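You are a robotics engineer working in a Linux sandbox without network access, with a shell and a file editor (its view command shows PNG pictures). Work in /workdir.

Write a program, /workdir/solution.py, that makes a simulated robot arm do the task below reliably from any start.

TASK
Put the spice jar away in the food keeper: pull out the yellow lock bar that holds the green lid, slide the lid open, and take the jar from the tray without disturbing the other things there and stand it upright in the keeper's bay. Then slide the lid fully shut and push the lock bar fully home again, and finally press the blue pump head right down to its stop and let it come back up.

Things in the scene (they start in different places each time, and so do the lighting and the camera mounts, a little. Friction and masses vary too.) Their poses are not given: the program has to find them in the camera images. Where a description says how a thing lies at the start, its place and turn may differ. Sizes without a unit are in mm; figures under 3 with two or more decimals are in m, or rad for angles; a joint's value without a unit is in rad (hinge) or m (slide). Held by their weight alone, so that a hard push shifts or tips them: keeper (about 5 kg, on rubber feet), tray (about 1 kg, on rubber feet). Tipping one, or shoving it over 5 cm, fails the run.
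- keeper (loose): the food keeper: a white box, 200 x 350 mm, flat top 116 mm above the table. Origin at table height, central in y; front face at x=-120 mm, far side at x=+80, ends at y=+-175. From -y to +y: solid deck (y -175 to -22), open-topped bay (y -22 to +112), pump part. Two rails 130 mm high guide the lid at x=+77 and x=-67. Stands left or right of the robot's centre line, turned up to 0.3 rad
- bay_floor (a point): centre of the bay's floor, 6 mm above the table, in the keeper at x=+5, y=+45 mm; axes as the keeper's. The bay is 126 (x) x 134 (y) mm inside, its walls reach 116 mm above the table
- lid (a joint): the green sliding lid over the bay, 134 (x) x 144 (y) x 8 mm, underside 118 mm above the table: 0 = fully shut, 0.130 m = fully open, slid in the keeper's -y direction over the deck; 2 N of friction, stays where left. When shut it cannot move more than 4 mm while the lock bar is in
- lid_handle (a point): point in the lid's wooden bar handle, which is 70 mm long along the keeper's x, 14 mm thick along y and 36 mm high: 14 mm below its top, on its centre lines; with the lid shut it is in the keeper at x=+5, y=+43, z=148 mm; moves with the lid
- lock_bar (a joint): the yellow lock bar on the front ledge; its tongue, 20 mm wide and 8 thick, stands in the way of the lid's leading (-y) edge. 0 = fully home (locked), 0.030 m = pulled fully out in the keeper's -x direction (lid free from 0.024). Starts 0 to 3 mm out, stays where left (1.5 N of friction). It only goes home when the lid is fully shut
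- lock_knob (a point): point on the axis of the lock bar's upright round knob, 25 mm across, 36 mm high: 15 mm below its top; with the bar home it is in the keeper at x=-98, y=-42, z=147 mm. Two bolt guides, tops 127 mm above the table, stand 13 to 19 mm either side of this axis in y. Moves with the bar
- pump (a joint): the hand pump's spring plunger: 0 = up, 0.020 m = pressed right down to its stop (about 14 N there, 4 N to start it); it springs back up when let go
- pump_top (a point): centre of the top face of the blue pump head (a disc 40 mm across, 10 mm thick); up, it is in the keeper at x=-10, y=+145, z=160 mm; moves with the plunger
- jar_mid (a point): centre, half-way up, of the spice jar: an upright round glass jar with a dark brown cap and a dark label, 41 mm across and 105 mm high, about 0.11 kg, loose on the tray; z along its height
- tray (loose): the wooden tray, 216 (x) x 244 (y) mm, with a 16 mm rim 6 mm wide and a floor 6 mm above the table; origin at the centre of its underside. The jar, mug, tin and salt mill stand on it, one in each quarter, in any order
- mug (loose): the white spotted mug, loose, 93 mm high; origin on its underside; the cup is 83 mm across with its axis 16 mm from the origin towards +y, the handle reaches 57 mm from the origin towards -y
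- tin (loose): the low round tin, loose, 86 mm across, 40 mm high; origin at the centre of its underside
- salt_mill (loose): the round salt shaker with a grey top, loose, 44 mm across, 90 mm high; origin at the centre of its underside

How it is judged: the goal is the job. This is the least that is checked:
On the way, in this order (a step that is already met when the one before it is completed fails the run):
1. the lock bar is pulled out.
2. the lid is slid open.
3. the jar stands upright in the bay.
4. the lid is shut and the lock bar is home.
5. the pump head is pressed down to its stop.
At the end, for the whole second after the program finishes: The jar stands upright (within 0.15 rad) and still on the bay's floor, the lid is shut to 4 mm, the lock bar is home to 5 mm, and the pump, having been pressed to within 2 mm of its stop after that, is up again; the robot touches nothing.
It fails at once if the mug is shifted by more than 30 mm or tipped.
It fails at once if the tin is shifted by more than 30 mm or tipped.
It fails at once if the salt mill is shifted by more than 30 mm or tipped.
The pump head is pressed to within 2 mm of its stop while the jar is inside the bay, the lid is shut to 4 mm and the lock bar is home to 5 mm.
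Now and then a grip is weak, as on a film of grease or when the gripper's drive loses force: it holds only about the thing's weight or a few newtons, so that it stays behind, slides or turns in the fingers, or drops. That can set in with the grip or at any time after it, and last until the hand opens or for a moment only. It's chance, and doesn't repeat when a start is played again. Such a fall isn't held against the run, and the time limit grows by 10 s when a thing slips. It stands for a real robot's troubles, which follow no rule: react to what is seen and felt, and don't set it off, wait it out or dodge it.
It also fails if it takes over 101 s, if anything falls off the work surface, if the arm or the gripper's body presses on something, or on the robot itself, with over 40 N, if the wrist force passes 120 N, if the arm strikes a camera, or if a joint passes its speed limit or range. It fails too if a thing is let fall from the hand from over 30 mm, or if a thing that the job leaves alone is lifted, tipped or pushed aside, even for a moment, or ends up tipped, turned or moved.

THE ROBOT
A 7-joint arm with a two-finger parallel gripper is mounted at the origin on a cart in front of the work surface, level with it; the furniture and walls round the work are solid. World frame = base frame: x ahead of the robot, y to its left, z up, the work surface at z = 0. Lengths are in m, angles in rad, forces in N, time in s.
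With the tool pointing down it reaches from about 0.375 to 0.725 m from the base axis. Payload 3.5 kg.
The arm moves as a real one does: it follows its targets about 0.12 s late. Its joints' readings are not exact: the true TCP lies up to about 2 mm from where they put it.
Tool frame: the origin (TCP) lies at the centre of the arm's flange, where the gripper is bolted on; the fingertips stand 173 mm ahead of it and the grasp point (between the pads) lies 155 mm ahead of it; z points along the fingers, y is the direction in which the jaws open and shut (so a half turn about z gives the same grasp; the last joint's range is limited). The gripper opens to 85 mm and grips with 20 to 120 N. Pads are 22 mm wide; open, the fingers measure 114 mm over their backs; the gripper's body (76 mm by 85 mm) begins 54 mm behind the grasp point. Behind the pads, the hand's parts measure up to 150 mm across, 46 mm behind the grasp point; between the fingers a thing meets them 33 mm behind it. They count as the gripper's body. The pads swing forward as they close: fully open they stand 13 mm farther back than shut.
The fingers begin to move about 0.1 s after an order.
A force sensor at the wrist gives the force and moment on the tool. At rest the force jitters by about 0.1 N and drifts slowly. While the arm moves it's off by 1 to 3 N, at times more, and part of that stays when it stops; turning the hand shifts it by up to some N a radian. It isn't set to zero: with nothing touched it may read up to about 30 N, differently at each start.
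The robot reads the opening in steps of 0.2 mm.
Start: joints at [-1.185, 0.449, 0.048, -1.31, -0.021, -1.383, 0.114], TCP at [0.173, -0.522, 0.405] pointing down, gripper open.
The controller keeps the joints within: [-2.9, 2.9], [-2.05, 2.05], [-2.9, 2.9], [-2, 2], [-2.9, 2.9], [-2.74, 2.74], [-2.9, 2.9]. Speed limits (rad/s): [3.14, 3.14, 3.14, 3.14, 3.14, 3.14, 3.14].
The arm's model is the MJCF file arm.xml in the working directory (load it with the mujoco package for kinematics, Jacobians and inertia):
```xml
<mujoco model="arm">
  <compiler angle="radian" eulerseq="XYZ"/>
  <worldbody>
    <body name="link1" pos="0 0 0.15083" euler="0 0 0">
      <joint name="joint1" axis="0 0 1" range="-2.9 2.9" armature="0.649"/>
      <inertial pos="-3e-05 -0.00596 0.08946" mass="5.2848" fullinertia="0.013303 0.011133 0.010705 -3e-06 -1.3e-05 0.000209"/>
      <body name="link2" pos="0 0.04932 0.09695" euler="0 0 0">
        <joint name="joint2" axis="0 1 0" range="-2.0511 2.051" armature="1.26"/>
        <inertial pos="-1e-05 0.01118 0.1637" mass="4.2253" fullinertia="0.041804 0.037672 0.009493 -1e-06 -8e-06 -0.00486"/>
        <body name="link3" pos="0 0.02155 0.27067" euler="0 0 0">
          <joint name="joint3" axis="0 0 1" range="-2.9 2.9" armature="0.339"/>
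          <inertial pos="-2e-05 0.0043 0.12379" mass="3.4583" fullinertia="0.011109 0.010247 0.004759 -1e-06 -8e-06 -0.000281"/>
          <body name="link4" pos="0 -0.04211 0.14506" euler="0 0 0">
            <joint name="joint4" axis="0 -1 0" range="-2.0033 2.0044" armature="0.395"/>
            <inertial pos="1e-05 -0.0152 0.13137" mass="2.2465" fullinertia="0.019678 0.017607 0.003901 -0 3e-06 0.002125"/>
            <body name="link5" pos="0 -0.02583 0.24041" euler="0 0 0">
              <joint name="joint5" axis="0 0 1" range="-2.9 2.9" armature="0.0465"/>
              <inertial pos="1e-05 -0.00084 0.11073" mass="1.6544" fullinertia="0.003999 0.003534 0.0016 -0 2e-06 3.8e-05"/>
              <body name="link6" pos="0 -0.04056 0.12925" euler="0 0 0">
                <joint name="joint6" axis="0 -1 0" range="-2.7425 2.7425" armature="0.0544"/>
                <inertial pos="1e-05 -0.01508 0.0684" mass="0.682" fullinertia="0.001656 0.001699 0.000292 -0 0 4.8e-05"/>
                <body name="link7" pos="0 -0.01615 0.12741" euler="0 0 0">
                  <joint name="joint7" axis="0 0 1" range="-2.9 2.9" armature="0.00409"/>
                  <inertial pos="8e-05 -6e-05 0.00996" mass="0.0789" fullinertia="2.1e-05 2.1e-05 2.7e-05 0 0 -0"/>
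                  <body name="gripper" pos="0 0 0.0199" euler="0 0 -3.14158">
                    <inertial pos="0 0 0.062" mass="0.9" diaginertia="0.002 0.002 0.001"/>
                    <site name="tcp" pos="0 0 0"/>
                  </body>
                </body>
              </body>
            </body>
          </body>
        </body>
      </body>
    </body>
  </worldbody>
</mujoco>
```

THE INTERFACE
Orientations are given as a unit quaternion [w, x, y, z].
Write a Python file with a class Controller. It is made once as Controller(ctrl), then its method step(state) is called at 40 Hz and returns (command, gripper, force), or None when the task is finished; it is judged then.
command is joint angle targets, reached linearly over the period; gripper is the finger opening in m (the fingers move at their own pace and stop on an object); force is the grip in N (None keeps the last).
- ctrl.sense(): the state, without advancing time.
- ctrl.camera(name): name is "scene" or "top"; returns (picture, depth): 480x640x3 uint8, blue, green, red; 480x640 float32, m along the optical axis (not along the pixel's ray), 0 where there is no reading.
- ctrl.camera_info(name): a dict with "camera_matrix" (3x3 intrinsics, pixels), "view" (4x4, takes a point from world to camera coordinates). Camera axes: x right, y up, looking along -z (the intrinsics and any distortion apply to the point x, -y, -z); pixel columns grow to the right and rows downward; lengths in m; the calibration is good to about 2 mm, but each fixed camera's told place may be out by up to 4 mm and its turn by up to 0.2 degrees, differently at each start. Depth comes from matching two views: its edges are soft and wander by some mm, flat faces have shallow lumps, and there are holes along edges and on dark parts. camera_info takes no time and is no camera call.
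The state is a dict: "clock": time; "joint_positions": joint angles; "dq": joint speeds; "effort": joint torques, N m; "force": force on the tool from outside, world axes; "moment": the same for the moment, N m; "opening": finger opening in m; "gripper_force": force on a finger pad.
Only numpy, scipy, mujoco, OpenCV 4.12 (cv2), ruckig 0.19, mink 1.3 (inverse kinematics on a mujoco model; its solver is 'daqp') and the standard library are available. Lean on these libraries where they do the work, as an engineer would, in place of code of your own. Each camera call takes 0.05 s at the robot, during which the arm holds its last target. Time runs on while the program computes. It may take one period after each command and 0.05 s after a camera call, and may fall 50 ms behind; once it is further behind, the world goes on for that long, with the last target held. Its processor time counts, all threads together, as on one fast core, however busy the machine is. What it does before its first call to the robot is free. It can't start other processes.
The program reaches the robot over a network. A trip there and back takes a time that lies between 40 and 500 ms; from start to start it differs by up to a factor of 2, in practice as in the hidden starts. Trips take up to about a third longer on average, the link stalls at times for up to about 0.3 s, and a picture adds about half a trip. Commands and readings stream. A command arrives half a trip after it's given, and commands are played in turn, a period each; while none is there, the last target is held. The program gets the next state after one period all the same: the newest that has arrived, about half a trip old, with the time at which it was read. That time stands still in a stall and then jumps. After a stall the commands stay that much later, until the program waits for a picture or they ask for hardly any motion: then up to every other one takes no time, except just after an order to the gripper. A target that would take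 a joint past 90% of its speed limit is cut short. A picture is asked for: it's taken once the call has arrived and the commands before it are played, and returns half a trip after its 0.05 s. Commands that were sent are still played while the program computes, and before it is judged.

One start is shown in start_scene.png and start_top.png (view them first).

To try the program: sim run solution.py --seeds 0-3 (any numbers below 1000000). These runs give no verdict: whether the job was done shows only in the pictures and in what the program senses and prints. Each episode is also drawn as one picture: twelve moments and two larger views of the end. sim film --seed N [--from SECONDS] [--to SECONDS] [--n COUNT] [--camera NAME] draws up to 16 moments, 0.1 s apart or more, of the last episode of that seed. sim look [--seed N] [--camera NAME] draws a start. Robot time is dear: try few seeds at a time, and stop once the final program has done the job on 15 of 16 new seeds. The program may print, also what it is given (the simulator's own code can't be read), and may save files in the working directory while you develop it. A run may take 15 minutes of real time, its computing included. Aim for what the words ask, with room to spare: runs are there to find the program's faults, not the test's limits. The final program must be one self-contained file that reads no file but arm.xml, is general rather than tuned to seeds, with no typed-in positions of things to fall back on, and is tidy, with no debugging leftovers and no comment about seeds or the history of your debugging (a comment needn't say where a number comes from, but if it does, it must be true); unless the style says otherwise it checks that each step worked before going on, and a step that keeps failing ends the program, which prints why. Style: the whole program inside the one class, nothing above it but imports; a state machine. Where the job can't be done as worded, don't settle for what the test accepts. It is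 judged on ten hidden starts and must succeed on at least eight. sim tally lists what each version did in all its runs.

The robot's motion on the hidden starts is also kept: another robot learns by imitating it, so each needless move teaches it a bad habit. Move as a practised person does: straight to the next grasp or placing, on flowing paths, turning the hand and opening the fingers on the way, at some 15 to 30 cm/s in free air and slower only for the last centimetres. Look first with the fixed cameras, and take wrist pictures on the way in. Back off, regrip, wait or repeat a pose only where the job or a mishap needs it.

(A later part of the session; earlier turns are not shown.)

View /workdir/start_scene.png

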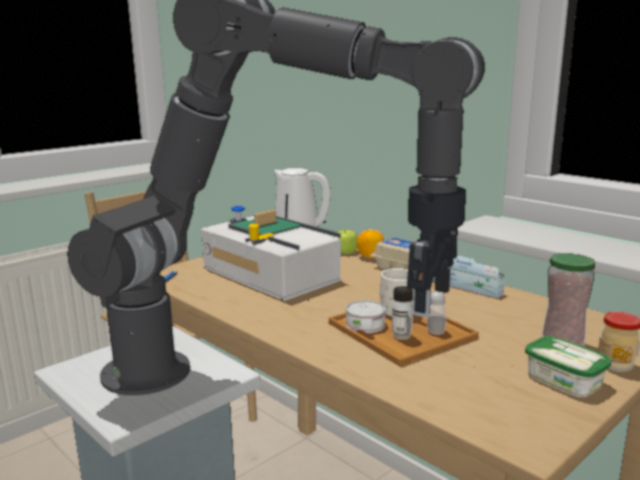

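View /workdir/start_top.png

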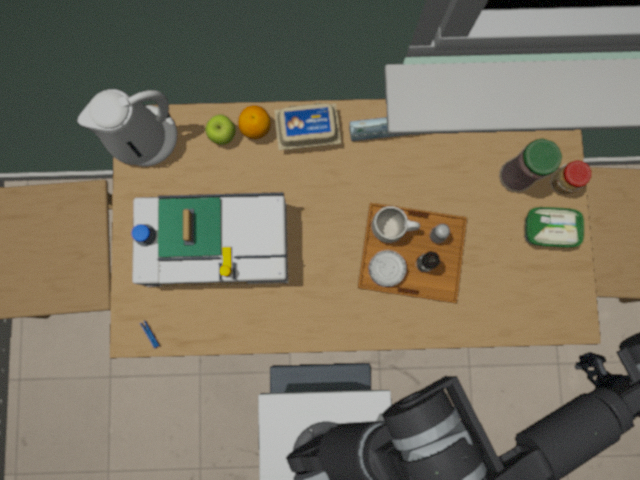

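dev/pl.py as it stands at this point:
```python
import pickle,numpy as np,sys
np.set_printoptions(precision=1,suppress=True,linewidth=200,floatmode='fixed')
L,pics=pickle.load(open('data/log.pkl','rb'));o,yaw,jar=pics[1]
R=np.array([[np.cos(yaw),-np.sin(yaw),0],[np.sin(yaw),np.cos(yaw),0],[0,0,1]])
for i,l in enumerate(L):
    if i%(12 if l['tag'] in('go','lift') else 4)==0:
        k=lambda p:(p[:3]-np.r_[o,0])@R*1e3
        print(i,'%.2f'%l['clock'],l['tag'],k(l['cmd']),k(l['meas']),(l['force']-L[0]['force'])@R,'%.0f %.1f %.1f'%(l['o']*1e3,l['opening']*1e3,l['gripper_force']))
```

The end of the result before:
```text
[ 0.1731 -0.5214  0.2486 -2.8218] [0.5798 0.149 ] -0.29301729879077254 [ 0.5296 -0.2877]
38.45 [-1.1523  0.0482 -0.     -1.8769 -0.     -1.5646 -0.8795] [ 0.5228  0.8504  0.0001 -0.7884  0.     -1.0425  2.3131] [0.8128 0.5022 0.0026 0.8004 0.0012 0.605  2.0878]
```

```bash
cd /workdir; sim run dev/exp1.py --seeds 0; python dev/pl.py
```

```text
seed 0: ran (41.9 s, 0.16 s of it while the program computed)
  peaks (forces smoothed over 0.04 s; joint_speed as a share of its limit): {'wrist_N': 55.27, 'joint_speed': 0.66}
  printed:
    [ 0.1731 -0.5214  0.2486 -2.8218] [0.5798 0.149 ] -0.29301729879077254 [ 0.5296 -0.2877]
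seed 0 drawn, picture: /workdir/pics/film_14_0.png
1 run
0 0.00 go [-195.7 -759.3  248.6] [-195.7 -759.3  248.6] [0.0 0.0 0.0] 55 85.3 0.0
12 0.72 go [-192.6 -735.2  247.7] [-197.7 -758.2  249.3] [-0.4 -0.2 -0.0] 55 79.8 0.0
24 1.07 go [-182.3 -654.0  244.4] [-191.5 -729.4  246.7] [-0.4  0.2 -0.0] 55 54.9 0.0
36 1.37 go [-170.8 -564.8  240.9] [-180.0 -646.8  244.2] [ 0.1  1.4 -0.7] 55 54.9 0.0
48 1.65 go [-159.4 -475.6  237.3] [-168.1 -561.1  241.0] [1.3 0.9 0.9] 55 54.9 0.0
60 1.97 go [-148.0 -386.4  233.8] [-156.4 -466.7  237.3] [ 2.8 -0.6 -0.2] 55 54.9 0.0
72 2.27 go [-136.6 -297.2  230.2] [-145.3 -377.4  233.7] [2.2 0.3 0.6] 55 54.9 0.0
84 2.57 go [-125.2 -208.0  226.6] [-137.0 -288.6  230.1] [ 2.9 -0.6  0.4] 55 54.9 0.0
96 2.86 go [-113.8 -118.8  223.1] [-126.4 -202.4  226.7] [ 3.7 -1.0  0.3] 55 54.9 0.0
108 3.17 go [-105.2  -51.3  220.4] [-114.4 -110.8  223.2] [ 3.5 -0.8 -0.7] 55 54.9 0.0
120 3.47 go [-104.0  -42.0  219.9] [-106.1  -48.6  220.6] [ 4.2 -0.0 -0.1] 55 54.9 0.0
132 3.76 go [-104.0  -42.0  194.1] [-104.5  -41.7  219.5] [ 4.4 -1.0  0.1] 55 54.9 0.0
144 4.07 go [-104.0  -42.0  155.1] [-104.2  -41.5  188.0] [ 4.6 -1.1  1.0] 55 54.9 0.0
152 4.27 grip [-104.0  -42.0  152.0] [-104.5  -41.6  161.1] [ 4.8 -1.2 -0.3] 0 54.9 0.0
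156 4.37 grip [-104.0  -42.0  152.0] [-104.4  -41.7  154.5] [ 4.1 -0.8 -0.7] 0 54.9 0.0
160 4.47 grip [-104.0  -42.0  152.0] [-104.2  -41.7  152.7] [ 4.4 -0.7 -0.4] 0 54.9 0.0
164 4.57 grip [-104.0  -42.0  152.0] [-104.1  -41.7  152.3] [ 4.6 -0.8 -0.0] 0 44.3 0.0
168 4.67 grip [-104.0  -42.0  152.0] [-104.0  -41.8  152.2] [ 4.5 -1.1 -0.1] 0 29.3 0.0
172 4.76 grip [-104.0  -42.0  152.0] [-104.1  -41.9  152.3] [ 4.2 -0.7  3.2] 0 24.1 26.3
176 4.87 grip [-104.0  -42.0  152.0] [-104.1  -41.9  152.3] [ 4.0 -0.5  3.8] 0 24.1 26.3
180 4.95 grip [-104.0  -42.0  152.0] [-104.0  -41.9  152.3] [ 4.0 -0.2  3.8] 0 24.1 26.3
184 5.07 grip [-104.0  -42.0  152.0] [-104.0  -41.9  152.3] [ 3.7 -0.2  3.8] 0 24.1 26.3
188 5.17 grip [-104.0  -42.0  152.0] [-104.0  -41.9  152.3] [ 3.8 -0.4  4.0] 0 24.1 26.3
192 5.26 grip [-104.0  -42.0  152.0] [-104.0  -41.9  152.3] [ 3.7 -0.1  4.2] 0 24.1 26.3
196 5.37 grip [-104.0  -42.0  152.0] [-104.0  -41.9  152.2] [3.8 0.1 5.3] 0 24.1 26.4
200 5.89 pull [-104.1  -42.0  152.0] [-104.0  -41.9  152.2] [3.5 0.0 5.4] 0 24.1 26.4
204 5.99 pull [-106.6  -42.0  152.0] [-104.0  -41.9  152.2] [3.6 0.3 5.2] 0 24.1 26.4
208 6.09 pull [-112.4  -42.0  152.0] [-104.1  -41.9  152.2] [3.7 0.2 6.5] 0 24.1 26.5
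212 6.19 pull [-117.1  -42.0  152.0] [-104.2  -41.9  152.0] [ 4.2 -0.6 16.5] 0 24.1 27.5
216 6.29 pull [-118.0  -42.0  152.0] [-105.8  -42.1  152.0] [ 6.4  2.8 14.0] 0 24.1 27.3
220 6.39 creep [-118.9  -42.0  152.0] [-111.2  -42.0  152.0] [ 5.9 -0.4 13.7] 0 24.1 27.3
224 6.48 creep [-120.1  -42.0  152.0] [-113.8  -42.0  152.0] [ 5.6 -0.3 14.0] 0 24.1 27.3
228 6.59 creep [-121.3  -42.0  152.0] [-115.0  -42.0  152.0] [ 6.0  0.1 14.2] 0 24.1 27.3
232 6.69 creep [-122.5  -42.0  152.0] [-116.1  -42.0  152.0] [ 6.3  0.3 14.5] 0 24.1 27.3
236 6.78 creep [-123.7  -42.0  152.0] [-117.2  -42.0  152.0] [ 5.9  0.1 14.4] 0 24.1 27.3
240 6.89 creep [-124.9  -42.0  152.0] [-118.4  -42.0  152.0] [ 6.1  0.0 14.7] 0 24.1 27.3
244 6.98 creep [-126.1  -42.0  152.0] [-119.5  -42.0  152.0] [ 6.0  0.2 14.5] 0 24.1 27.3
248 7.09 creep [-127.3  -42.0  152.0] [-120.8  -42.0  152.0] [ 5.8  0.2 14.3] 0 24.1 27.3
252 7.19 creep [-128.5  -42.0  152.0] [-122.0  -42.0  151.9] [ 6.1  0.2 14.5] 0 24.1 27.3
256 7.29 creep [-129.7  -42.0  152.0] [-123.2  -42.0  152.0] [ 5.9  0.2 14.0] 0 24.1 27.3
260 7.39 creep [-130.9  -42.0  152.0] [-124.4  -42.0  152.0] [ 6.0  0.1 14.5] 0 24.1 27.3
264 7.49 creep [-132.1  -42.0  152.0] [-125.6  -42.1  151.9] [ 6.1  0.1 14.3] 0 24.1 27.3
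268 7.58 creep [-133.3  -42.0  152.0] [-126.7  -42.1  151.9] [ 6.4  0.2 14.0] 0 24.1 27.3
272 7.68 creep [-134.5  -42.0  152.0] [-127.9  -42.1  151.9] [ 5.9 -0.0 14.1] 0 24.1 27.3
276 7.79 creep [-135.7  -42.0  152.0] [-129.1  -42.1  151.9] [ 6.2  0.3 14.0] 0 24.1 27.3
280 7.88 creep [-136.9  -42.0  152.0] [-130.2  -42.1  151.9] [ 6.2  0.0 14.3] 0 24.1 27.3
284 7.99 creep [-138.1  -42.0  152.0] [-131.5  -42.1  151.9] [ 5.9 -0.2 13.9] 0 24.1 27.3
288 8.09 creep [-139.3  -42.0  152.0] [-132.4  -42.1  152.0] [ 7.6  1.2 11.9] 0 24.1 27.1
292 8.19 hold [-140.2  -42.0  152.0] [-132.6  -42.2  152.0] [11.6  2.7  8.4] 0 24.1 26.8
296 8.28 hold [-140.2  -42.0  152.0] [-132.6  -42.3  152.0] [13.8  5.4  5.5] 0 24.1 26.6
300 8.39 hold [-140.2  -42.0  152.0] [-132.8  -42.4  152.0] [17.9  6.6  2.2] 0 24.1 26.4
304 8.49 hold [-140.2  -42.0  152.0] [-132.8  -42.4  152.0] [19.2  6.9  1.5] 0 24.1 26.4
308 8.57 hold [-140.2  -42.0  152.0] [-132.8  -42.4  152.0] [19.2  6.9  1.6] 0 24.1 26.4
312 8.68 hold [-140.2  -42.0  152.0] [-132.9  -42.4  152.0] [19.1  7.0  1.6] 0 24.1 26.4
316 8.79 hold [-140.2  -42.0  152.0] [-132.8  -42.4  152.0] [19.3  7.0  1.6] 0 24.1 26.4
320 8.89 hold [-140.2  -42.0  152.0] [-132.8  -42.4  152.0] [19.2  7.0  1.7] 0 24.1 26.4
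324 8.99 rel [-140.2  -42.0  152.0] [-132.8  -42.4  152.0] [19.2  7.1  1.7] 50 24.1 26.4
328 9.08 rel [-140.2  -42.0  152.0] [-132.8  -42.4  152.0] [19.1  7.0  1.7] 50 24.1 26.4
332 9.19 rel [-140.2  -42.0  152.0] [-132.8  -42.4  152.0] [19.2  6.9  1.7] 50 24.1 26.4
336 9.28 rel [-140.2  -42.0  152.0] [-136.2  -43.0  150.7] [ 4.8 -1.0  0.0] 50 33.6 0.0
340 9.39 rel [-140.2  -42.0  152.0] [-139.0  -44.6  150.0] [ 4.4 -0.8  0.0] 50 49.2 0.0
344 9.45 rel [-140.2  -42.0  152.0] [-139.2  -44.3  150.3] [ 4.6 -0.9  0.0] 50 50.0 0.0
348 9.59 rel [-140.2  -42.0  152.0] [-139.8  -43.3  151.0] [ 4.8 -0.9  0.1] 50 50.0 0.0
360 9.89 go [-140.2  -42.0  163.8] [-140.4  -42.5  151.7] [ 4.4 -1.1 -0.1] 50 50.0 0.0
372 10.19 go [-140.2  -42.0  199.6] [-140.9  -42.8  168.4] [ 4.0 -0.0 -0.0] 50 50.0 0.0
384 10.48 go [-138.5  -41.1  202.0] [-140.4  -42.2  199.5] [ 4.8 -0.8  0.5] 50 50.0 0.0
396 10.79 go [-106.7  -23.8  201.5] [-137.1  -38.8  203.3] [ 3.0 -2.2  0.3] 50 50.0 0.0
408 11.08 go [-51.6   6.2 200.8] [-103.3  -18.5  203.2] [ 1.4 -0.7 -0.9] 50 50.0 0.0
420 11.39 go [ -4.8  31.7 200.1] [-47.2  12.4 202.5] [-3.1 -1.4 -0.2] 50 50.0 0.0
432 11.69 go [  5.0  37.0 200.0] [ -2.3  34.5 201.5] [-5.2 -3.8  0.8] 50 50.0 0.0
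444 11.99 go [  5.0  37.0 181.8] [  5.1  38.0 200.8] [-5.8 -3.8  0.1] 50 50.0 0.0
456 12.29 go [  5.0  37.0 152.5] [  5.2  37.3 176.2] [-5.9 -3.6 -0.2] 50 50.0 0.0
464 12.48 grip [  5.0  37.0 152.0] [  4.9  36.8 155.7] [-6.2 -3.5 -0.3] 0 50.0 0.0
468 12.59 grip [  5.0  37.0 152.0] [  5.0  36.9 152.6] [-6.0 -3.6 -0.2] 0 50.0 0.0
472 12.69 grip [  5.0  37.0 152.0] [  5.1  37.0 152.3] [-5.9 -3.8 -0.0] 0 42.9 0.0
476 12.79 grip [  5.0  37.0 152.0] [  5.1  37.0 152.2] [-5.8 -3.6  0.0] 0 27.9 0.0
480 12.89 grip [  5.0  37.0 152.0] [  5.0  38.7 152.3] [-4.6 -6.0  5.1] 0 13.5 30.5
484 12.99 grip [  5.0  37.0 152.0] [  5.0  38.5 152.3] [-6.3 -3.2  2.9] 0 13.5 29.6
488 13.08 grip [  5.0  37.0 152.0] [  5.0  38.5 152.3] [-5.1 -2.9  2.5] 0 13.5 29.5
492 13.19 grip [  5.0  37.0 152.0] [  5.0  38.5 152.3] [-3.7 -2.4  1.9] 0 13.5 29.4
496 13.28 grip [  5.0  37.0 152.0] [  5.0  38.5 152.3] [-2.9 -2.0  1.6] 0 13.5 29.4
500 13.39 grip [  5.0  37.0 152.0] [  4.9  38.3 152.3] [-2.1 -1.8  1.4] 0 13.5 29.4
504 13.48 grip [  5.0  37.0 152.0] [  5.0  37.9 152.3] [-3.1 -1.7  1.4] 0 13.5 29.4
508 13.59 pull [  5.0  37.0 152.0] [  5.0  37.7 152.3] [-2.8 -1.8  2.5] 0 13.5 29.6
512 13.68 pull [  5.0  35.4 152.0] [  5.0  37.7 152.3] [-2.5 -1.7  2.8] 0 13.5 29.6
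516 13.79 pull [  5.0  28.1 152.0] [  5.0  37.6 152.3] [-2.8 -1.9  3.0] 0 13.5 29.6
520 13.88 pull [  5.0  14.8 152.0] [  4.9  37.2 152.2] [-1.9 -1.6 10.3] 0 13.5 30.7
524 13.97 pull [  5.0  -0.2 152.0] [  4.9  34.5 152.1] [-1.1 -0.5 15.1] 0 13.5 31.2
528 14.09 pull [  5.0 -15.2 152.0] [  5.0  23.7 152.1] [-1.6 -0.4 14.9] 0 13.5 31.2
532 14.19 pull [  5.0 -30.2 152.0] [  5.0   9.9 152.1] [-1.3 -0.8 13.7] 0 13.5 31.2
536 14.28 pull [  5.0 -45.2 152.0] [  5.1  -3.6 152.1] [-0.9 -0.8 13.6] 0 13.5 31.2
540 14.39 pull [  5.0 -60.0 152.0] [  5.1 -19.8 152.1] [-0.6 -1.1 13.4] 0 13.5 31.1
544 14.49 pull [  5.0 -71.6 152.0] [  5.2 -34.7 152.0] [-0.8 -0.5 13.5] 0 13.5 31.1
548 14.59 pull [  5.0 -76.4 152.0] [  5.2 -49.6 152.0] [-0.5 -0.6 12.9] 0 13.5 31.1
552 14.69 pull [  5.0 -77.0 152.0] [  5.3 -63.5 152.0] [-2.5 -0.6 13.6] 0 13.5 31.2
556 14.79 creep [  5.0 -78.2 152.0] [  5.4 -73.8 152.0] [-4.3 -3.5 15.3] 0 13.5 31.4
560 14.89 creep [  5.0 -79.4 152.0] [  5.4 -76.4 152.0] [-3.8 -2.1 14.8] 0 13.5 31.3
564 14.99 creep [  5.0 -80.6 152.0] [  5.3 -77.0 152.0] [-2.0 -1.7 14.2] 0 13.5 31.3
568 15.07 creep [  5.0 -81.8 152.0] [  5.3 -77.4 152.0] [-1.2 -1.6 13.5] 0 13.5 31.1
572 15.19 creep [  5.0 -83.0 152.0] [  5.3 -78.5 152.0] [-0.6 -1.3 13.3] 0 13.5 31.1
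576 15.29 creep [  5.0 -84.2 152.0] [  5.3 -79.8 152.0] [-1.3 -1.5 13.4] 0 13.5 31.1
580 15.38 creep [  5.0 -85.4 152.0] [  5.3 -81.0 152.0] [-1.2 -1.9 13.4] 0 13.5 31.1
584 15.48 creep [  5.0 -86.6 152.0] [  5.3 -82.2 152.0] [-1.4 -1.7 13.6] 0 13.5 31.1
588 15.59 creep [  5.0 -87.8 152.0] [  5.3 -83.4 152.0] [-1.1 -1.9 13.5] 0 13.5 31.1
592 15.68 creep [  5.0 -89.0 152.0] [  5.3 -84.5 152.0] [-0.7 -1.5 13.3] 0 13.5 31.1
596 15.79 creep [  5.0 -90.2 152.0] [  5.3 -85.8 152.0] [-0.8 -1.4 13.3] 0 13.5 31.1
600 15.88 creep [  5.0 -91.4 152.0] [  5.3 -86.9 152.0] [-0.9 -1.6 13.3] 0 13.5 31.1
604 15.99 creep [  5.0 -92.6 152.0] [  5.3 -87.4 152.0] [ 0.3  0.1 12.6] 0 13.5 31.0
608 16.09 creep [  5.0 -93.8 152.0] [  5.3 -87.4 152.0] [ 0.8  3.9 12.0] 0 13.5 30.9
612 16.19 hold [  5.0 -94.7 152.0] [  5.3 -87.5 152.0] [ 1.9  6.4 11.3] 0 13.5 30.8
616 16.29 hold [  5.0 -94.7 152.0] [  5.2 -87.6 152.0] [ 2.6  8.7 10.8] 0 13.5 30.7
620 16.38 hold [  5.0 -94.7 152.0] [  5.2 -87.6 152.0] [ 3.3 10.8 10.3] 0 13.5 30.6
624 16.48 hold [  5.0 -94.7 152.0] [  5.2 -87.6 152.0] [ 3.9 11.3 10.0] 0 13.5 30.6
628 16.59 hold [  5.0 -94.7 152.0] [  5.2 -87.6 152.0] [ 3.9 11.2  9.9] 0 13.5 30.6
632 16.69 hold [  5.0 -94.7 152.0] [  5.2 -87.6 152.0] [ 3.8 11.5 10.0] 0 13.5 30.6
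636 16.79 hold [  5.0 -94.7 152.0] [  5.2 -87.6 152.0] [ 3.9 11.2  9.8] 0 13.5 30.6
640 16.89 hold [  5.0 -94.7 152.0] [  5.2 -87.6 152.0] [ 4.0 11.3  9.9] 0 13.5 30.6
644 16.99 rel [  5.0 -94.7 152.0] [  5.2 -87.6 152.0] [ 3.9 11.3 10.1] 40 13.5 30.6
648 17.53 rel [  5.0 -94.7 152.0] [  5.2 -87.6 152.0] [ 4.0 11.4  9.8] 40 13.5 30.6
652 17.63 rel [  5.0 -94.7 152.0] [  5.2 -87.6 152.0] [ 4.0 11.4  9.9] 40 13.5 30.6
656 17.73 rel [  5.0 -94.7 152.0] [  1.1 -92.3 150.0] [-7.0 -3.8 -1.0] 40 25.7 0.0
660 17.83 rel [  5.0 -94.7 152.0] [  2.3 -95.0 149.9] [-5.9 -3.5  0.1] 40 39.3 0.0
664 17.93 rel [  5.0 -94.7 152.0] [  3.3 -95.7 149.9] [-5.9 -3.5  0.2] 40 40.1 0.0
668 18.03 rel [  5.0 -94.7 152.0] [  3.8 -95.7 150.3] [-5.9 -3.8  0.1] 40 40.1 0.0
672 18.13 go [  5.0 -94.7 152.1] [  4.2 -95.8 150.8] [-6.0 -3.8  0.2] 40 40.1 0.0
684 18.38 go [  5.0 -94.7 177.5] [  4.6 -95.9 151.5] [-5.9 -3.7  0.1] 40 40.1 0.0
696 18.73 go [  5.0 -94.7 201.9] [  4.7 -95.9 170.9] [-5.9 -3.6 -0.4] 40 40.1 0.0
708 19.03 go [  4.2 -82.7 201.9] [  5.2 -95.0 200.8] [-6.0 -3.9  0.3] 0 40.1 0.0
720 19.33 go [ -0.2 -11.1 201.3] [  4.7 -83.7 203.8] [-6.1 -5.2 -0.8] 0 4.2 0.0
732 19.62 go [ -5.8  78.6 200.6] [  0.7 -17.9 202.4] [-6.1 -3.3 -0.1] 0 0.0 0.0
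744 19.93 go [ -9.6 139.3 200.0] [ -5.1  71.7 201.7] [-6.2 -4.3  0.4] 0 0.0 0.0
756 20.23 go [-10.0 145.0 199.2] [-10.8 140.1 200.6] [-6.4 -3.5 -0.3] 0 0.0 0.0
768 20.53 go [-10.0 145.0 184.3] [-10.8 146.5 199.6] [-5.8 -3.9  0.6] 0 0.0 0.0
772 20.63 creep [-10.0 145.0 183.6] [-10.3 146.4 195.0] [-5.6 -4.2 -0.0] 0 0.0 0.0
776 20.72 creep [-10.0 145.0 182.1] [-10.2 145.8 189.5] [-5.9 -4.1 -0.7] 0 0.0 0.0
780 20.83 creep [-10.0 145.0 180.6] [-10.0 145.1 185.1] [-6.0 -3.9  0.3] 0 0.0 0.0
784 20.93 creep [-10.0 145.0 179.1] [ -9.7 144.9 183.5] [-5.9 -4.0 -0.2] 0 0.0 0.0
788 21.03 creep [-10.0 145.0 177.6] [ -9.7 144.8 181.9] [-6.0 -3.7  0.1] 0 0.0 0.0
792 21.13 creep [-10.0 145.0 176.1] [ -9.7 144.7 180.3] [-5.9 -3.5  0.1] 0 0.0 0.0
796 21.23 creep [-10.0 145.0 174.6] [ -9.7 144.7 179.1] [-5.7 -3.8  3.7] 0 0.0 1.8
800 21.32 creep [-10.0 145.0 173.1] [ -9.7 144.7 178.0] [-5.8 -3.8  4.2] 0 0.0 2.1
804 21.43 creep [-10.0 145.0 171.6] [ -9.7 144.7 176.5] [-5.6 -3.7  5.1] 0 0.0 2.5
808 21.52 creep [-10.0 145.0 170.1] [ -9.7 144.7 174.9] [-6.1 -3.6  5.7] 0 0.0 2.9
812 21.63 creep [-10.0 145.0 168.6] [ -9.7 144.7 173.4] [-5.8 -3.8  6.4] 0 0.0 3.2
816 21.73 creep [-10.0 145.0 167.1] [ -9.7 144.7 172.1] [-5.8 -3.7  7.4] 0 0.0 3.5
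820 21.83 creep [-10.0 145.0 165.6] [ -9.7 144.7 170.7] [-5.7 -3.5  8.0] 0 0.0 3.9
824 21.93 creep [-10.0 145.0 164.1] [ -9.7 144.7 169.3] [-5.8 -3.7  9.1] 0 0.0 4.2
828 22.02 creep [-10.0 145.0 162.6] [ -9.7 144.7 168.1] [-6.0 -3.7  9.2] 0 0.0 4.5
832 22.13 creep [-10.0 145.0 161.1] [ -9.7 144.7 166.6] [-5.9 -3.8 10.0] 0 0.0 4.9
836 22.15 creep [-10.0 145.0 159.6] [ -9.7 144.7 166.4] [-6.1 -3.7  9.8] 0 0.0 5.0
840 22.15 creep [-10.0 145.0 158.1] [ -9.7 144.7 166.4] [-6.1 -3.7  9.8] 0 0.0 5.0
844 22.43 creep [-10.0 145.0 156.6] [ -9.7 144.7 163.8] [-5.9 -3.5 11.4] 0 0.0 5.6
848 22.53 creep [-10.0 145.0 155.1] [ -9.7 144.7 163.4] [-5.9 -3.6 11.6] 0 0.0 5.7
852 22.63 creep [-10.0 145.0 153.6] [ -9.7 144.7 162.2] [-6.1 -3.9 12.1] 0 0.0 6.0
856 22.73 creep [-10.0 145.0 152.1] [ -9.7 144.7 160.9] [-6.2 -3.6 13.0] 0 0.0 6.3
860 22.83 creep [-10.0 145.0 150.6] [ -9.7 144.7 159.6] [-5.8 -3.4 13.5] 0 0.0 6.7
864 22.92 hold [-10.0 145.0 149.9] [ -9.6 144.7 158.9] [-7.5 -4.4 21.0] 0 0.0 10.4
868 23.03 hold [-10.0 145.0 149.9] [ -9.4 144.8 158.7] [-11.4  -5.9  31.9] 0 0.0 15.8
872 23.12 hold [-10.0 145.0 149.9] [ -9.3 144.8 158.5] [-14.3  -6.9  41.1] 0 0.0 20.3
876 23.23 hold [-10.0 145.0 149.9] [ -9.2 144.9 158.3] [-17.9  -8.5  49.9] 0 0.0 24.8
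880 23.33 hold [-10.0 145.0 149.9] [ -9.1 145.0 158.2] [-19.9  -9.8  52.3] 0 0.0 26.0
884 23.43 hold [-10.0 145.0 149.9] [ -9.0 145.0 158.2] [-20.3 -10.3  53.0] 0 0.0 26.3
888 23.53 go [-10.0 145.0 150.2] [ -9.0 145.0 158.2] [-20.5 -10.3  53.0] 0 0.0 26.4
900 23.81 go [-10.0 145.0 179.6] [ -9.2 144.9 158.3] [-17.7  -8.3  49.1] 0 0.0 24.4
912 24.06 go [-10.0 145.0 209.5] [ -9.6 144.7 170.2] [-6.6 -3.1  6.5] 0 0.0 3.8
924 24.43 go [ -9.0 138.7 209.9] [-10.2 144.5 200.6] [-5.9 -4.0 -0.4] 65 0.0 0.0
936 24.72 go [  0.4  77.0 209.9] [-10.0 144.8 209.3] [-6.3 -3.9 -0.4] 65 7.2 0.0
948 25.02 go [ 14.0 -11.9 209.9] [ -5.5 115.2 210.3] [-5.7 -3.2 -0.6] 65 53.2 0.0
960 25.32 go [  27.5 -100.9  209.9] [  7.4  35.3 211.0] [-6.1 -4.6  0.2] 65 65.0 0.0
972 25.63 go [  41.1 -189.9  209.9] [ 21.9 -58.7 211.1] [-6.0 -4.2 -0.2] 65 65.0 0.0
984 25.93 go [  54.7 -278.8  210.0] [  35.5 -147.7  211.2] [-5.8 -4.0  0.1] 65 65.0 0.0
996 26.23 go [  68.3 -367.7  210.0] [  49.0 -236.7  211.1] [-6.1 -4.0 -0.1] 65 65.0 0.0
1008 26.53 go [  77.3 -427.2  210.0] [  60.9 -325.8  212.3] [-5.6 -3.2 -0.8] 65 65.0 0.0
1020 26.82 go [  78.1 -432.5  209.2] [  72.1 -405.8  212.3] [-7.2 -6.1  0.1] 65 65.0 0.0
1032 27.12 go [  78.1 -432.5  176.6] [  77.9 -432.5  210.8] [-5.7 -3.7 -0.2] 65 65.0 0.0
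1044 27.43 go [  78.1 -432.5  131.6] [  78.6 -432.6  196.9] [-5.8 -4.1  0.7] 65 65.0 0.0
1056 27.73 go [  78.1 -432.5   94.2] [  78.2 -432.5  152.9] [-5.9 -4.0 -0.0] 65 65.0 0.0
1064 27.92 grip [  78.1 -432.5   92.0] [  78.1 -432.5  125.4] [-5.1 -4.3 -0.2] 0 65.0 0.0
1068 28.03 grip [  78.1 -432.5   92.0] [  78.0 -432.5  108.6] [-5.5 -3.4  0.3] 0 65.0 0.0
1072 28.13 grip [  78.1 -432.5   92.0] [  77.9 -432.5   97.9] [-5.9 -3.3 -0.5] 0 65.0 0.0
1076 28.23 grip [  78.1 -432.5   92.0] [  78.0 -432.5   93.3] [-6.1 -3.8 -0.5] 0 65.0 0.0
1080 28.32 grip [  78.1 -432.5   92.0] [  78.2 -432.5   92.5] [-6.0 -3.7 -0.2] 0 61.6 0.0
1084 28.42 grip [  78.1 -432.5   92.0] [  78.3 -432.5   92.3] [-6.1 -3.7  0.3] 0 46.9 0.0
1088 28.42 grip [  78.1 -432.5   92.0] [  78.3 -432.5   92.3] [-6.1 -3.7  0.3] 0 46.9 0.0
1092 28.42 grip [  78.1 -432.5   92.0] [  78.3 -432.5   92.3] [-6.1 -3.7  0.3] 0 46.9 0.0
1096 28.73 grip [  78.1 -432.5   92.0] [  78.3 -432.4   92.4] [-5.7 -3.7  7.5] 0 39.5 51.7
1100 28.83 grip [  78.1 -432.5   92.0] [  78.3 -432.4   92.4] [-5.6 -3.7  7.5] 0 39.5 51.7
1104 28.93 grip [  78.1 -432.5   92.0] [  78.3 -432.4   92.4] [-5.7 -3.9  7.6] 0 39.5 51.7
1108 29.03 grip [  78.1 -432.5   92.0] [  78.3 -432.4   92.4] [-5.7 -3.9  7.6] 0 39.5 51.7
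1116 29.66 lift [  78.1 -432.5   96.3] [  78.3 -432.4   92.4] [-5.6 -3.8  7.5] 0 39.5 51.7
1128 29.95 lift [  78.1 -432.5  150.9] [  75.9 -432.2   96.9] [-6.0 -3.2 -2.9] 0 39.5 50.8
1140 30.15 lift [  78.1 -432.5  225.7] [  77.2 -432.4  133.2] [-6.6 -4.3 -1.0] 0 39.5 50.8
1152 30.56 lift [  78.1 -432.5  270.5] [  76.9 -432.0  194.9] [-6.1 -4.4 -1.5] 0 39.5 50.8
1164 30.85 lift [  78.1 -432.5  272.0] [  78.3 -432.2  256.5] [-6.0 -3.2 -0.3] 0 39.5 50.8
1176 31.15 lift [  78.1 -432.5  272.0] [  78.0 -432.2  271.0] [-5.9 -3.8 -1.0] 0 39.5 50.8
1188 31.82 lift [  75.8 -417.1  271.9] [  78.2 -432.3  272.0] [-5.7 -3.7 -1.0] 0 39.5 50.8
1200 32.19 lift [  64.4 -342.3  271.6] [  77.6 -428.4  272.5] [-6.0 -5.5 -1.0] 0 39.5 50.8
1212 32.48 lift [  50.9 -253.4  271.3] [  69.9 -375.5  272.1] [-6.2 -4.3  0.7] 0 39.5 50.8
1224 32.78 lift [  37.3 -164.4  270.9] [  56.7 -287.2  272.0] [-6.4 -7.3  0.3] 0 39.5 50.8
1236 33.09 lift [ 23.8 -75.4 270.5] [  41.8 -194.8  271.8] [-6.8 -8.5 -1.5] 0 39.5 50.8
1248 33.39 lift [ 10.7  10.6 270.2] [  26.5 -105.8  272.4] [ -6.9 -11.4  -0.4] 0 39.5 50.8
1260 33.69 lift [  5.1  47.5 270.0] [ 12.8 -17.3 272.2] [ -4.0 -12.5  -0.6] 0 39.5 50.8
1272 33.98 lift [  5.0  48.0 263.6] [  4.2  42.2 271.6] [ -3.2 -13.3  -0.3] 0 39.5 50.8
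1284 34.29 lift [  5.0  48.0 211.7] [  4.7  48.4 268.4] [ -3.0 -14.3   0.0] 0 39.5 50.8
1296 34.59 lift [  5.0  48.0 151.7] [  4.8  48.5 223.8] [ -3.1 -14.9  -0.8] 0 39.5 50.8
1308 34.88 lift [  5.0  48.0 103.7] [  4.7  48.4 165.6] [ -3.4 -12.9  -0.3] 0 39.5 50.8
1316 35.09 creep [ 5.0 48.0 99.7] [  4.7  48.3 125.1] [ -1.8 -14.5  -1.5] 0 39.5 50.8
1320 35.19 creep [ 5.0 48.0 98.5] [  4.5  48.2 110.6] [ -2.7 -14.2  -1.4] 0 39.5 50.8
1324 35.29 creep [ 5.0 48.0 97.3] [  4.7  48.0 103.1] [ -3.5 -14.3  -1.1] 0 39.5 50.8
1328 35.39 creep [ 5.0 48.0 96.1] [  5.0  48.0 100.8] [ -2.8 -14.1  -1.0] 0 39.5 50.8
1332 35.49 creep [ 5.0 48.0 94.9] [ 5.1 48.0 99.4] [ -2.8 -14.4  -0.9] 0 39.5 50.8
1336 35.59 creep [ 5.0 48.0 93.7] [ 5.1 48.1 98.0] [ -2.7 -14.4  -0.9] 0 39.5 50.8
1340 35.69 creep [ 5.0 48.0 92.5] [ 5.1 48.0 96.7] [ -2.7 -14.1  -0.9] 0 39.5 50.8
1344 35.78 creep [ 5.0 48.0 91.3] [ 5.0 48.0 95.5] [ -2.7 -14.1  -1.0] 0 39.5 50.8
1348 35.88 creep [ 5.0 48.0 90.1] [ 5.0 48.0 94.2] [ -3.0 -14.3  -0.8] 0 39.5 50.8
1352 35.99 creep [ 5.0 48.0 88.9] [ 5.0 48.0 92.9] [ -2.9 -14.3  -0.8] 0 39.5 50.8
1356 36.09 hold [ 5.0 48.0 88.3] [ 5.0 47.9 92.4] [ -2.9 -13.8   5.8] 0 39.5 51.4
1360 36.19 hold [ 5.0 48.0 88.3] [ 5.1 48.0 92.3] [ -4.5 -14.9  14.0] 0 39.5 52.3
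1364 36.29 hold [ 5.0 48.0 88.3] [ 5.5 48.2 92.3] [ -5.3 -15.1  20.3] 0 39.5 53.1
1368 36.39 hold [ 5.0 48.0 88.3] [ 5.8 48.4 92.2] [ -5.6 -15.3  22.7] 0 39.5 53.3
1372 36.49 hold [ 5.0 48.0 88.3] [ 5.9 48.4 92.2] [ -5.8 -15.5  23.0] 0 39.5 53.4
1376 36.59 hold [ 5.0 48.0 88.3] [ 5.9 48.4 92.2] [ -5.7 -15.3  23.4] 0 39.5 53.4
1380 36.69 rel [ 5.0 48.0 88.3] [ 5.9 48.4 92.2] [ -5.7 -15.1  23.2] 55 39.5 53.4
1384 36.79 rel [ 5.0 48.0 88.3] [ 5.9 48.4 92.2] [ -5.7 -15.2  23.3] 55 39.5 53.4
1388 36.88 rel [ 5.0 48.0 88.3] [ 6.0 48.6 91.6] [ -3.1 -13.8   1.7] 55 42.0 0.0
1392 36.99 rel [ 5.0 48.0 88.3] [ 5.6 48.3 88.6] [ -2.7 -14.1   0.1] 55 54.7 0.0
1396 37.09 rel [ 5.0 48.0 88.3] [ 5.4 48.1 88.2] [ -2.8 -14.1   0.1] 55 54.9 0.0
1400 37.18 rel [ 5.0 48.0 88.3] [ 5.4 48.1 88.2] [ -2.9 -14.1   0.1] 55 54.9 0.0
1404 37.29 rel [ 5.0 48.0 88.3] [ 5.4 48.1 88.2] [ -2.9 -14.1   0.2] 55 54.9 0.0
1416 37.59 go [  5.0  48.0 107.9] [ 4.8 47.8 88.1] [ -2.7 -14.2   0.1] 55 54.9 0.0
1428 37.88 go [  5.0  48.0 166.5] [  4.0  46.8 111.2] [ -3.4 -14.6   0.7] 55 54.9 0.0
1440 38.19 go [  5.0  48.0 198.1] [  4.8  47.3 171.0] [ -2.9 -14.2   1.1] 55 54.9 0.0
1452 38.48 go [  5.0  42.9 198.4] [  5.0  47.5 196.6] [ -2.8 -14.1   0.3] 55 54.9 0.0
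1464 38.79 go [  5.0   4.3 198.9] [  5.3  39.6 199.1] [ -2.7 -13.0   0.4] 55 54.9 0.0
1476 39.09 go [  5.0 -47.2 199.5] [  5.6  -1.6 199.9] [ -6.2 -10.2  -0.2] 55 54.9 0.0
1488 39.39 go [  5.0 -83.2 200.0] [  5.9 -51.7 200.7] [-6.9 -7.0  0.6] 55 54.9 0.0
1500 39.67 go [  5.0 -87.0 200.0] [  5.5 -85.0 201.1] [-5.8 -4.2  0.5] 55 54.9 0.0
1512 39.98 go [  5.0 -87.0 200.0] [  5.4 -88.0 200.3] [-5.9 -3.6 -0.0] 55 54.9 0.0
```

View /workdir/pics/film_14_0.png

```bash
cd /workdir; cp data/log.pkl data/log_exp1.pkl; python - <<'E'
import pickle,numpy as np,cv2
L,pics=pickle.load(open('data/log.pkl','rb'));pics=pics[2:]
cv2.imwrite('pics/a.png',np.vstack([np.hstack([p['top'][0][60:380,60:520],p['scene'][0][100:420,100:560]]) for p in pics]))
E
```

View /workdir/pics/a.png

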